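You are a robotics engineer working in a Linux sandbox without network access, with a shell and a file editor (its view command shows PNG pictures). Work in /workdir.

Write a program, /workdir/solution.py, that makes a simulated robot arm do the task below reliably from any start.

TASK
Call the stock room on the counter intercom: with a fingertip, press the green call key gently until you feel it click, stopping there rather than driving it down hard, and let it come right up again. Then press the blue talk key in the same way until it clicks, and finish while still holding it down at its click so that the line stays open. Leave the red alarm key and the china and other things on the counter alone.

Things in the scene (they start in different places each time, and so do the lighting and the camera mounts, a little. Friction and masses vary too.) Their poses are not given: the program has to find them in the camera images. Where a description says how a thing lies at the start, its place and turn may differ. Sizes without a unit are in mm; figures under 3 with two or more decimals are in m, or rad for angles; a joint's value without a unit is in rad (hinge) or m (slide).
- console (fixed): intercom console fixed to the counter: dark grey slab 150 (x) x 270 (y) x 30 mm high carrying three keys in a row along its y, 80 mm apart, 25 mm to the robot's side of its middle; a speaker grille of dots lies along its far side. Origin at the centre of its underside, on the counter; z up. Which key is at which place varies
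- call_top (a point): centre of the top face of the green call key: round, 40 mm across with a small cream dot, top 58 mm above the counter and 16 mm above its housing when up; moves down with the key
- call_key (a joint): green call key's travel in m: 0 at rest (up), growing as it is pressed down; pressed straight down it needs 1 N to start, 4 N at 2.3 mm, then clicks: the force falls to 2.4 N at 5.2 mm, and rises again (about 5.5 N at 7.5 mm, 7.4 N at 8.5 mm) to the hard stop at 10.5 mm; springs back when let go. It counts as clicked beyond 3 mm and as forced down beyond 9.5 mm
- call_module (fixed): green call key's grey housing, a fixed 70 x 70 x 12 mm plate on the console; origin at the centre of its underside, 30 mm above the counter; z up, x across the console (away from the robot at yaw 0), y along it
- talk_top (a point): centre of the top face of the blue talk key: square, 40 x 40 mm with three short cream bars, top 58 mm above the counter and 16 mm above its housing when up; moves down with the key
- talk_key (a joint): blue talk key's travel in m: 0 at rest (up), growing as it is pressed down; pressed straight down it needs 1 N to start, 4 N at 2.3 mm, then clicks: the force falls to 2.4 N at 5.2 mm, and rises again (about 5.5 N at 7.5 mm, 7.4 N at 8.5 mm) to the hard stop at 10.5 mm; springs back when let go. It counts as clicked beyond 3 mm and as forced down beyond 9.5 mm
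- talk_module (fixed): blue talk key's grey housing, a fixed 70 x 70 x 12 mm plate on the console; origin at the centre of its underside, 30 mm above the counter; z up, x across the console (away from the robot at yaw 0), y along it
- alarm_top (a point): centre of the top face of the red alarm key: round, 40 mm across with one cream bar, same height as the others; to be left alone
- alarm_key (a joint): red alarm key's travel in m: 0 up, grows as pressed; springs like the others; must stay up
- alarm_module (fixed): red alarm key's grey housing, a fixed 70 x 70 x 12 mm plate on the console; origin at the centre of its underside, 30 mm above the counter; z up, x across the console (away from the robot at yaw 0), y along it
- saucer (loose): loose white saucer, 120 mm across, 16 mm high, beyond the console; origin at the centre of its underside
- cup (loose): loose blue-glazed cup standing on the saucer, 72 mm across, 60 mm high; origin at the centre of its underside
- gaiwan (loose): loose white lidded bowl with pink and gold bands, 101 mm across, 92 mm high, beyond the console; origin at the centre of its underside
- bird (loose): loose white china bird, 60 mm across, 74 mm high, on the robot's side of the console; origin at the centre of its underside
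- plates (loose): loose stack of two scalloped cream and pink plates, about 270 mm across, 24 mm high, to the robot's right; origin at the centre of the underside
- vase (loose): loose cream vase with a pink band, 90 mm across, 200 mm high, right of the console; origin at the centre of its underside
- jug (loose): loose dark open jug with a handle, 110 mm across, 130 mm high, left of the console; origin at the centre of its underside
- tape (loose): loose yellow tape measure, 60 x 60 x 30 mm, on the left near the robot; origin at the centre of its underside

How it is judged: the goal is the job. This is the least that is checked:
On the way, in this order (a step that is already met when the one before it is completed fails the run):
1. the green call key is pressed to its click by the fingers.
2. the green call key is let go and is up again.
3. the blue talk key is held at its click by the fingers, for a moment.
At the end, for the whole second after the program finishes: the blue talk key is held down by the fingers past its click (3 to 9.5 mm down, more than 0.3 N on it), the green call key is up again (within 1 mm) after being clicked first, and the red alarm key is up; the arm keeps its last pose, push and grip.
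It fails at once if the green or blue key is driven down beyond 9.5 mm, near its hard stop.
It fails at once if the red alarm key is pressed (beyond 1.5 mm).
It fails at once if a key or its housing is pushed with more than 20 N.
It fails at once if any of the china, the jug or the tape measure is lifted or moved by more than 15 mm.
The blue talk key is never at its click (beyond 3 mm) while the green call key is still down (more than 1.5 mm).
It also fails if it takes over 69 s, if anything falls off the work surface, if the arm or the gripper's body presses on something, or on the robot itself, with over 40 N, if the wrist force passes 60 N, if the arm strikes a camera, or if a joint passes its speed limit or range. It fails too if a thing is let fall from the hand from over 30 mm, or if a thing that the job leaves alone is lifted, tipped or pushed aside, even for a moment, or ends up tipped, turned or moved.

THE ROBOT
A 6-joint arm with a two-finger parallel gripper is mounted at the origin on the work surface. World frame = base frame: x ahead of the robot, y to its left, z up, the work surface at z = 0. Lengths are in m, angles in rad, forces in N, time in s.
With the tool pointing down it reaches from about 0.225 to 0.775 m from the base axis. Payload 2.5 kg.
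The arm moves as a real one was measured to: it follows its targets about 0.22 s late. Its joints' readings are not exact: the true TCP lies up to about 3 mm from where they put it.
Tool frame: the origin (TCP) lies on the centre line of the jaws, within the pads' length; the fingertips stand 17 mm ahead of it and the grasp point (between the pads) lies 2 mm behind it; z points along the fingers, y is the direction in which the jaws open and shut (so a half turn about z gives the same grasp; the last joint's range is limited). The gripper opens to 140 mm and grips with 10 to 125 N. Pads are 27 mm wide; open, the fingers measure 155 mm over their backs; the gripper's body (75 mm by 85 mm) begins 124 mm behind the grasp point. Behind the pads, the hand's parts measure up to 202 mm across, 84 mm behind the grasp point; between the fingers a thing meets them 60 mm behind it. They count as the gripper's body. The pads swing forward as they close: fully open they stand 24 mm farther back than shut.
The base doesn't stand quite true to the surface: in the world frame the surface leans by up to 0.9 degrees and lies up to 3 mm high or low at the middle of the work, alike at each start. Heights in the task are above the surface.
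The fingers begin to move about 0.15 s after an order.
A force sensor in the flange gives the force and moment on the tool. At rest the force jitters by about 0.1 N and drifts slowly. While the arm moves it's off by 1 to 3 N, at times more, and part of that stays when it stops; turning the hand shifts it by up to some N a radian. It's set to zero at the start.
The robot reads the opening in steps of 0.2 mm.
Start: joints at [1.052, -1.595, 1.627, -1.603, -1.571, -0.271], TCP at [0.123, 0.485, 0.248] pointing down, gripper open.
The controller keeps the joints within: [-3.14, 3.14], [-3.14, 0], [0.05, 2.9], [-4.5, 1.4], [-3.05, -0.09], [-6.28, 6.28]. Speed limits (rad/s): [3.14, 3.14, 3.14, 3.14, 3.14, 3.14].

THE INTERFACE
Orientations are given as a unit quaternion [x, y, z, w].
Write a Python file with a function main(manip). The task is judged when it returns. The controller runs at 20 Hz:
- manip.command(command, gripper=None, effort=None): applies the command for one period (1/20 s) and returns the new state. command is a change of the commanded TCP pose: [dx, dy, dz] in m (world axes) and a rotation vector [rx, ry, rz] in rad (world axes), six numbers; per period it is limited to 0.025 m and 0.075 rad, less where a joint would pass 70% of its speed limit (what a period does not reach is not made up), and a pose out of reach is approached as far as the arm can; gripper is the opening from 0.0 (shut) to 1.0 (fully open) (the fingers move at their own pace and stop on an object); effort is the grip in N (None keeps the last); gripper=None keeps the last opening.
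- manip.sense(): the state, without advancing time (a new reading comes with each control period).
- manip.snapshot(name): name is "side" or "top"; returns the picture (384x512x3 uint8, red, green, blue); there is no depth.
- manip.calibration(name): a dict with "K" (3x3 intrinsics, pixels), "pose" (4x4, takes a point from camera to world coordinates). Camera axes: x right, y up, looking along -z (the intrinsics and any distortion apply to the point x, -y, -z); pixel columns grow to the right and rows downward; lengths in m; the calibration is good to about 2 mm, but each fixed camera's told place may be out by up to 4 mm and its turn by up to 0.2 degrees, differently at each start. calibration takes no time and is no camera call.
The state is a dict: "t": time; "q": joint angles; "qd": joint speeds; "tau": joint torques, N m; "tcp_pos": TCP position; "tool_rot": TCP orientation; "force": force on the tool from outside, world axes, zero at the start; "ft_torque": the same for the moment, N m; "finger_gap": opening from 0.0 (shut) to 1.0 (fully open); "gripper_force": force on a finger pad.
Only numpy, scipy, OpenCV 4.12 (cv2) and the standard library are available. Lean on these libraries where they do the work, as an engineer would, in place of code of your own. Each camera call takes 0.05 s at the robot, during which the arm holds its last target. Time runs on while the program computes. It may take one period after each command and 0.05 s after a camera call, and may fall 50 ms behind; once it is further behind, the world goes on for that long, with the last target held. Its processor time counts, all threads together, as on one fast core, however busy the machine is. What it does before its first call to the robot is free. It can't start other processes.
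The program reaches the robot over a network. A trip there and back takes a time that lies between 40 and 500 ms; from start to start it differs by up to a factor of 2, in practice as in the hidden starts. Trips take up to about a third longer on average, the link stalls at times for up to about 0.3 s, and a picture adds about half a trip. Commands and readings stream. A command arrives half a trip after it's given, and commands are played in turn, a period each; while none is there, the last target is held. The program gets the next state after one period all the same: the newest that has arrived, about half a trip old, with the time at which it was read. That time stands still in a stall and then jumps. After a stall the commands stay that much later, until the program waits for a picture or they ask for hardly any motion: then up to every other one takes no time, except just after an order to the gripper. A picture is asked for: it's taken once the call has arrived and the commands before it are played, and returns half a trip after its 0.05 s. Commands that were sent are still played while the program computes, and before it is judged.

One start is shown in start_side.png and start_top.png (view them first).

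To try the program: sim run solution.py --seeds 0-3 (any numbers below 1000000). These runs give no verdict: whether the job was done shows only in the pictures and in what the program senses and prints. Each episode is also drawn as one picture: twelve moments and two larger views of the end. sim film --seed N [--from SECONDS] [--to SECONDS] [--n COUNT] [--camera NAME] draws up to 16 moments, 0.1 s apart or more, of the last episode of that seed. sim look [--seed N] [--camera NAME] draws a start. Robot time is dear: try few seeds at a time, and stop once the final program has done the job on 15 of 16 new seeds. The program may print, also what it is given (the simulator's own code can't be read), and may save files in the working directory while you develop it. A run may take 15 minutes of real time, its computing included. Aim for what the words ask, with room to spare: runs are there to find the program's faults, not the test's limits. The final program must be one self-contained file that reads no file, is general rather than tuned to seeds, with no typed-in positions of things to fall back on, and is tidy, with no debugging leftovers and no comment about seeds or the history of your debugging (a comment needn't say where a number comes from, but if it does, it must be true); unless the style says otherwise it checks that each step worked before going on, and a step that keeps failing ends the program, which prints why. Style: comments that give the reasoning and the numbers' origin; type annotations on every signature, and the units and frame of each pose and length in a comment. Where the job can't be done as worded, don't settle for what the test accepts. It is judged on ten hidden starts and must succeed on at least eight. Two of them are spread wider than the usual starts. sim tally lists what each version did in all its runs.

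View /workdir/start_side.png

View /workdir/start_top.png

```bash
cd /workdir; ls -la; sim --help; sim run --help; sim look --help; sim film --help
```

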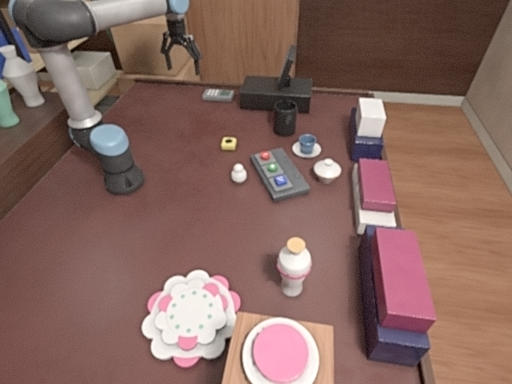

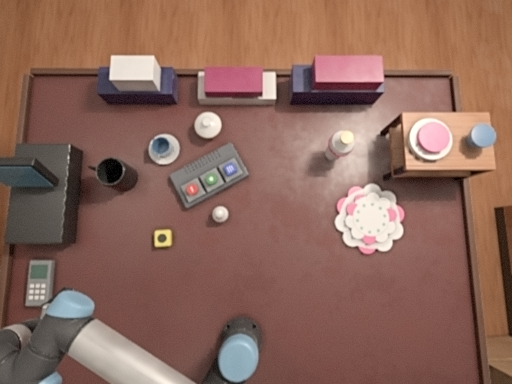

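```text
total 548
drwxr-xr-x  3 agent agent   4096 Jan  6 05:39 .
drwxr-xr-x 23 root  root    4096 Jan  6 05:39 ..
drwxr-xr-x  2 agent agent   4096 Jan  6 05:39 pics
-rw-r--r--  1 agent agent 282274 Jan  1  1970 start_side.png
-rw-r--r--  1 agent agent 265284 Jan  1  1970 start_top.png
usage: sim [-h] {run,look,film,tally} ...

positional arguments:
  {run,look,film,tally}

options:
  -h, --help            show this help message and exit
usage: sim run [-h] [--seeds SEEDS] [--film] program

positional arguments:
  program

options:
  -h, --help     show this help message and exit
  --seeds SEEDS
  --film
usage: sim look [-h] [--seed SEED] [--camera CAMERA]

options:
  -h, --help       show this help message and exit
  --seed SEED
  --camera CAMERA
usage: sim film [-h] [--seed SEED] [--from START] [--to STOP] [--n N]
                [--camera CAMERA]

options:
  -h, --help       show this help message and exit
  --seed SEED
  --from START
  --to STOP
  --n N
  --camera CAMERA
```

```bash
cd /workdir; mkdir -p dev; cat > dev/grab.py <<'E'
import numpy as np, pickle, time
def main(manip):
    d={}
    for n in ("top","side"):
        d[n]=[manip.snapshot(n) for _ in range(2)]; d[n+"_c"]=manip.calibration(n)
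    s=manip.sense(); d["s"]=s
    print(s, d["top_c"], d["side_c"])
    pickle.dump(d,open("/workdir/dev/g_%d.pkl"%(int(d["top"][0].sum())),"wb"))
E
sim run dev/grab.py --seeds 0-7; ls dev pics; sim look --seed 9
```

```text
seed 0: ran (2.23 s)
  peaks (forces smoothed over 0.04 s; joint_speed as a share of its limit): {'wrist_N': 0.02, 'joint_speed': 0.0}
  printed:
    {'t': 0.8667, 'q': array([ 1.051704, -1.594488,  1.6272  , -1.6035  , -1.5708  , -0.271296]), 'qd': array([-1.48042827e-04,  4.45427428e-04, -2.36372526e-04, -1.34111804e-05,
           -4.14728540e-05, -1.71696559e-05]), 'tau': array([ 1.85057186e-01, -2.26494055e+01, -2.37094214e+01, -2.62981559e+00,
            1.36886388e-02,  3.15612074e-03]), 'tcp_pos': array([0.12263021, 0.48473831, 0.24819308]), 'tool_rot': array([ 7.89071668e-01,  6.14301150e-01, -3.15183950e-06,  3.28220886e-06]), 'force': array([ 0.00543495, -0.03160234, -0.16783814]), 'ft_torque': array([-0.00899409,  0.00210407, -0.00562915]), 'gripper_force': 0.0, 'finger_gap': 0.9997499999999999} {'K': array([[333.05465307,   0.        , 255.50764081],
           [  0.        , 333.05465307, 188.25015923],
           [  0.        ,   0.        ,   1.        ]]), 'pose': array([[-0.00589748,  0.9837364 , -0.17952133,  0.31375321],
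           [-0.99997818, -0.00526758,  0.00398525, -0.04688347],
           [ 0.00297479,  0.17954092,  0.98374601,  1.24877145],
           [ 0.        ,  0.        ,  0.        ,  1.        ]])} {'K': array([[324.24190493,   0.        , 254.3047915 ],
           [  0.        , 324.24190493, 188.10364186],
           [  0.        ,   0.        ,   1.        ]]), 'pose': array([[ 0.98354657, -0.13385892,  0.12131753,  0.6702329 ],
           [ 0.18008248,  0.67305395, -0.71733442, -0.86465185],
           [ 0.01436837,  0.72737897,  0.68608555,  0.84467066],
           [ 0.        ,  0.        ,  0.        ,  1.        ]])}
seed 1: ran (2.16 s)
  peaks (forces smoothed over 0.04 s; joint_speed as a share of its limit): {'wrist_N': 0.02, 'joint_speed': 0.0}
  printed:
    {'t': 0.7917, 'q': array([ 1.051704, -1.5945  ,  1.6272  , -1.6035  , -1.5708  , -0.271296]), 'qd': array([ 9.27612863e-05,  2.77688822e-04, -3.42435156e-04,  1.81450254e-04,
           -6.30415090e-04, -4.48539051e-04]), 'tau': array([ 1.83346553e-01, -2.26611564e+01, -2.37076692e+01, -2.63428763e+00,
            1.12435442e-02, -2.54232865e-04]), 'tcp_pos': array([0.1226297 , 0.48473742, 0.24819886]), 'tool_rot': array([7.89071668e-01, 6.14301150e-01, 2.39714939e-06, 9.99946328e-07]), 'force': array([-0.05396159,  0.18681097, -0.02359896]), 'ft_torque': array([4.09532413e-03, 2.46359009e-03, 4.04618090e-06]), 'gripper_force': 0.0, 'finger_gap': 0.9997499999999999} {'K': array([[333.05465307,   0.        , 255.50764081],
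           [  0.        , 333.05465307, 188.25015923],
           [  0.        ,   0.        ,   1.        ]]), 'pose': array([[-2.02639372e-02,  9.82294929e-01, -1.86241899e-01,
             2.97676887e-01],
           [-9.99794175e-01, -2.00937576e-02,  2.80157256e-03,
            -3.73544148e-02],
           [-9.90329049e-04,  1.86260336e-01,  9.82499927e-01,
             1.27195214e+00],
           [ 0.00000000e+00,  0.00000000e+00,  0.00000000e+00,
             1.00000000e+00]])} {'K': array([[324.24190493,   0.        , 254.3047915 ],
           [  0.        , 324.24190493, 188.10364186],
           [  0.        ,   0.        ,   1.        ]]), 'pose': array([[ 0.98754507, -0.09924337,  0.12208806,  0.6692838 ],
           [ 0.15675149,  0.68744705, -0.70911602, -0.84975637],
           [-0.01355402,  0.71942151,  0.69444149,  0.85989884],
           [ 0.        ,  0.        ,  0.        ,  1.        ]])}
seed 2: ran (2.32 s)
  peaks (forces smoothed over 0.04 s; joint_speed as a share of its limit): {'wrist_N': 0.02, 'joint_speed': 0.0}
  printed:
    {'t': 0.9583, 'q': array([ 1.051692, -1.5945  ,  1.6272  , -1.6035  , -1.5708  , -0.271296]), 'qd': array([ 4.41689114e-04, -9.62865108e-05, -4.31582764e-06, -1.83981761e-04,
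           -6.42166612e-05,  2.26945826e-04]), 'tau': array([ 1.90252819e-01, -2.26599437e+01, -2.37001848e+01, -2.62664201e+00,
            1.73942766e-02,  4.50302699e-03]), 'tcp_pos': array([0.12263552, 0.48473595, 0.24819886]), 'tool_rot': array([7.89075354e-01, 6.14296416e-01, 2.39714339e-06, 9.99960711e-07]), 'force': array([ 0.1039477 , -0.12000492,  0.18987442]), 'ft_torque': array([ 0.00134745, -0.00082464, -0.0023762 ]), 'gripper_force': 0.0, 'finger_gap': 0.9997499999999999} {'K': array([[333.05465307,   0.        , 255.50764081],
           [  0.        , 333.05465307, 188.25015923],
           [  0.        ,   0.        ,   1.        ]]), 'pose': array([[ 0.01211995,  0.98330544, -0.18155858,  0.30715927],
           [-0.9995283 ,  0.01703784,  0.02555189, -0.01991739],
           [ 0.02821868,  0.18116325,  0.98304811,  1.27663744],
           [ 0.        ,  0.        ,  0.        ,  1.        ]])} {'K': array([[324.24190493,   0.        , 254.3047915 ],
           [  0.        , 324.24190493, 188.10364186],
           [  0.        ,   0.        ,   1.        ]]), 'pose': array([[ 0.98565799, -0.13083511,  0.10658568,  0.66563889],
           [ 0.16804283,  0.70297541, -0.69107682, -0.84788542],
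           [ 0.01549   ,  0.69907635,  0.71487923,  0.88171977],
           [ 0.        ,  0.        ,  0.        ,  1.        ]])}
seed 3: ran (2.02 s)
  peaks (forces smoothed over 0.04 s; joint_speed as a share of its limit): {'wrist_N': 0.02, 'joint_speed': 0.0}
  printed:
    {'t': 0.675, 'q': array([ 1.051704, -1.5945  ,  1.6272  , -1.6035  , -1.5708  , -0.271308]), 'qd': array([ 2.55003476e-04,  7.73550107e-05,  3.73006816e-04, -5.31921331e-04,
            4.99129831e-04,  1.84941482e-04]), 'tau': array([ 1.94247835e-01, -2.26591605e+01, -2.36890356e+01, -2.64252408e+00,
            3.31962792e-03,  8.10204387e-03]), 'tcp_pos': array([0.1226297 , 0.48473742, 0.24819886]), 'tool_rot': array([7.89067982e-01, 6.14305885e-01, 2.39714339e-06, 9.99960711e-07]), 'force': array([0.01622239, 0.0106769 , 0.04933882]), 'ft_torque': array([0.01152364, 0.00474017, 0.00438726]), 'gripper_force': 0.0, 'finger_gap': 0.9997499999999999} {'K': array([[333.05465307,   0.        , 255.50764081],
           [  0.        , 333.05465307, 188.25015923],
           [  0.        ,   0.        ,   1.        ]]), 'pose': array([[ 0.02314944,  0.9877068 , -0.15459421,  0.32147874],
           [-0.99971539,  0.02197875, -0.00927779, -0.03604176],
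           [-0.00576594,  0.15476499,  0.98793449,  1.27586407],
           [ 0.        ,  0.        ,  0.        ,  1.        ]])} {'K': array([[324.24190493,   0.        , 254.3047915 ],
           [  0.        , 324.24190493, 188.10364186],
           [  0.        ,   0.        ,   1.        ]]), 'pose': array([[ 0.98410159, -0.13207637,  0.11874298,  0.64982619],
           [ 0.17713146,  0.68100078, -0.71053669, -0.84271517],
           [ 0.01298104,  0.7202734 ,  0.69356883,  0.84425828],
           [ 0.        ,  0.        ,  0.        ,  1.        ]])}
seed 4: ran (2.1 s)
  peaks (forces smoothed over 0.04 s; joint_speed as a share of its limit): {'wrist_N': 0.02, 'joint_speed': 0.0}
  printed:
    {'t': 0.75, 'q': array([ 1.051704, -1.5945  ,  1.6272  , -1.6035  , -1.5708  , -0.271308]), 'qd': array([ 1.22667549e-04, -5.40214724e-04, -3.85258170e-04,  3.95034790e-04,
           -4.49864219e-04, -2.47397607e-05]), 'tau': array([ 1.82979752e-01, -2.26580884e+01, -2.36975275e+01, -2.62541619e+00,
            3.38311616e-03, -8.29449765e-03]), 'tcp_pos': array([0.1226297 , 0.48473742, 0.24819886]), 'tool_rot': array([7.89067982e-01, 6.14305885e-01, 2.39714339e-06, 9.99960711e-07]), 'force': array([ 0.09395704,  0.12691955, -0.00990954]), 'ft_torque': array([ 0.00251828, -0.00892818, -0.00018231]), 'gripper_force': 0.0, 'finger_gap': 0.9997499999999999} {'K': array([[333.05465307,   0.        , 255.50764081],
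           [  0.        , 333.05465307, 188.25015923],
           [  0.        ,   0.        ,   1.        ]]), 'pose': array([[ 0.01450732,  0.98169457, -0.18990866,  0.29980181],
           [-0.99980795,  0.01173937, -0.01569206, -0.04938883],
           [-0.0131754 ,  0.19009984,  0.98167635,  1.27392622],
           [ 0.        ,  0.        ,  0.        ,  1.        ]])} {'K': array([[324.24190493,   0.        , 254.3047915 ],
           [  0.        , 324.24190493, 188.10364186],
           [  0.        ,   0.        ,   1.        ]]), 'pose': array([[ 0.975129  , -0.15784383,  0.15559165,  0.68457566],
           [ 0.22152418,  0.67159707, -0.70702504, -0.87731815],
           [ 0.00710465,  0.72390793,  0.68986001,  0.87430719],
           [ 0.        ,  0.        ,  0.        ,  1.        ]])}
seed 5: ran (2.23 s)
  peaks (forces smoothed over 0.04 s; joint_speed as a share of its limit): {'wrist_N': 0.02, 'joint_speed': 0.0}
  printed:
    {'t': 0.875, 'q': array([ 1.051704, -1.5945  ,  1.6272  , -1.6035  , -1.5708  , -0.271296]), 'qd': array([ 4.24296802e-04, -8.90042384e-05, -4.04645502e-04,  2.40242315e-04,
           -5.30081770e-04, -5.44204295e-05]), 'tau': array([ 1.75868818e-01, -2.26540415e+01, -2.36972169e+01, -2.62769000e+00,
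            7.03353569e-03, -7.03223748e-03]), 'tcp_pos': array([0.1226297 , 0.48473742, 0.24819886]), 'tool_rot': array([7.89071668e-01, 6.14301150e-01, 2.39714939e-06, 9.99946328e-07]), 'force': array([0.02188027, 0.04996018, 0.02598112]), 'ft_torque': array([ 0.00131108,  0.0037408 , -0.00481707]), 'gripper_force': 0.0, 'finger_gap': 0.9997499999999999} {'K': array([[333.05465307,   0.        , 255.50764081],
           [  0.        , 333.05465307, 188.25015923],
           [  0.        ,   0.        ,   1.        ]]), 'pose': array([[-0.01475939,  0.98456771, -0.17438055,  0.30847423],
           [-0.99975375, -0.01164096,  0.01889226, -0.02547011],
           [ 0.01657076,  0.17461645,  0.98449708,  1.26205195],
           [ 0.        ,  0.        ,  0.        ,  1.        ]])} {'K': array([[324.24190493,   0.        , 254.3047915 ],
           [  0.        , 324.24190493, 188.10364186],
           [  0.        ,   0.        ,   1.        ]]), 'pose': array([[ 0.98843628, -0.09560612,  0.11769959,  0.65269244],
           [ 0.15119149,  0.68081649, -0.71667987, -0.85210957],
           [-0.01161284,  0.72618756,  0.68739855,  0.86266694],
           [ 0.        ,  0.        ,  0.        ,  1.        ]])}
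seed 6: ran (2.32 s)
  peaks (forces smoothed over 0.04 s; joint_speed as a share of its limit): {'wrist_N': 0.02, 'joint_speed': 0.0}
  printed:
    {'t': 0.95, 'q': array([ 1.051704, -1.5945  ,  1.6272  , -1.6035  , -1.5708  , -0.271296]), 'qd': array([-7.02568600e-04, -3.71894874e-05, -1.43261805e-04, -3.42817283e-04,
            4.23802781e-04,  1.44931040e-04]), 'tau': array([ 1.87281903e-01, -2.26595522e+01, -2.37079654e+01, -2.62038868e+00,
            9.23022250e-03,  1.14047702e-02]), 'tcp_pos': array([0.1226297 , 0.48473742, 0.24819886]), 'tool_rot': array([7.89071668e-01, 6.14301150e-01, 2.39714939e-06, 9.99946328e-07]), 'force': array([ 0.03907013, -0.03184564, -0.04676369]), 'ft_torque': array([-0.00066905, -0.00258048,  0.00484187]), 'gripper_force': 0.0, 'finger_gap': 0.9997499999999999} {'K': array([[333.05465307,   0.        , 255.50764081],
           [  0.        , 333.05465307, 188.25015923],
           [  0.        ,   0.        ,   1.        ]]), 'pose': array([[ 9.60698695e-03,  9.86505762e-01, -1.63444445e-01,
             3.36226085e-01],
           [-9.99952459e-01,  9.75057148e-03,  7.62627791e-05,
            -5.19195162e-02],
           [ 1.66891041e-03,  1.63435942e-01,  9.86552537e-01,
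             1.26317985e+00],
           [ 0.00000000e+00,  0.00000000e+00,  0.00000000e+00,
             1.00000000e+00]])} {'K': array([[324.24190493,   0.        , 254.3047915 ],
           [  0.        , 324.24190493, 188.10364186],
           [  0.        ,   0.        ,   1.        ]]), 'pose': array([[ 0.97665305, -0.16613832,  0.13618693,  0.67116184],
           [ 0.21282041,  0.66192278, -0.71872506, -0.86446531],
           [ 0.02926254,  0.73092837,  0.68182653,  0.85661838],
           [ 0.        ,  0.        ,  0.        ,  1.        ]])}
seed 7: ran (2.27 s)
  peaks (forces smoothed over 0.04 s; joint_speed as a share of its limit): {'wrist_N': 0.02, 'joint_speed': 0.0}
  printed:
    {'t': 0.9, 'q': array([ 1.051704, -1.5945  ,  1.6272  , -1.6035  , -1.5708  , -0.271296]), 'qd': array([ 0.0001558 ,  0.00018459, -0.00011194,  0.00021932,  0.00045056,
           -0.00018143]), 'tau': array([ 1.88062377e-01, -2.26608842e+01, -2.37005540e+01, -2.63724772e+00,
            6.34300036e-03, -1.02036611e-02]), 'tcp_pos': array([0.1226297 , 0.48473742, 0.24819886]), 'tool_rot': array([7.89071668e-01, 6.14301150e-01, 2.39714939e-06, 9.99946328e-07]), 'force': array([-0.01992437,  0.13165186,  0.18824041]), 'ft_torque': array([0.00413463, 0.00325624, 0.00146777]), 'gripper_force': 0.0, 'finger_gap': 0.9997499999999999} {'K': array([[333.05465307,   0.        , 255.50764081],
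           [  0.        , 333.05465307, 188.25015923],
           [  0.        ,   0.        ,   1.        ]]), 'pose': array([[ 0.0277009 ,  0.98131002, -0.19042927,  0.29739339],
           [-0.9995678 ,  0.02531659, -0.01494257, -0.04517561],
           [-0.00984227,  0.19076089,  0.98158719,  1.25420128],
           [ 0.        ,  0.        ,  0.        ,  1.        ]])} {'K': array([[324.24190493,   0.        , 254.3047915 ],
           [  0.        , 324.24190493, 188.10364186],
           [  0.        ,   0.        ,   1.        ]]), 'pose': array([[ 0.98833821, -0.09380131,  0.11995372,  0.65288578],
           [ 0.15148887,  0.68560098, -0.71204103, -0.86938591],
           [-0.01545001,  0.72190901,  0.6918155 ,  0.86306635],
           [ 0.        ,  0.        ,  0.        ,  1.        ]])}
8 run
dev:
g_64522638.pkl
g_65219751.pkl
g_65242419.pkl
g_65449118.pkl
g_65541054.pkl
g_65714119.pkl
g_66033720.pkl
g_66076903.pkl
grab.py

pics:
picture: /workdir/pics/look_1.png
```

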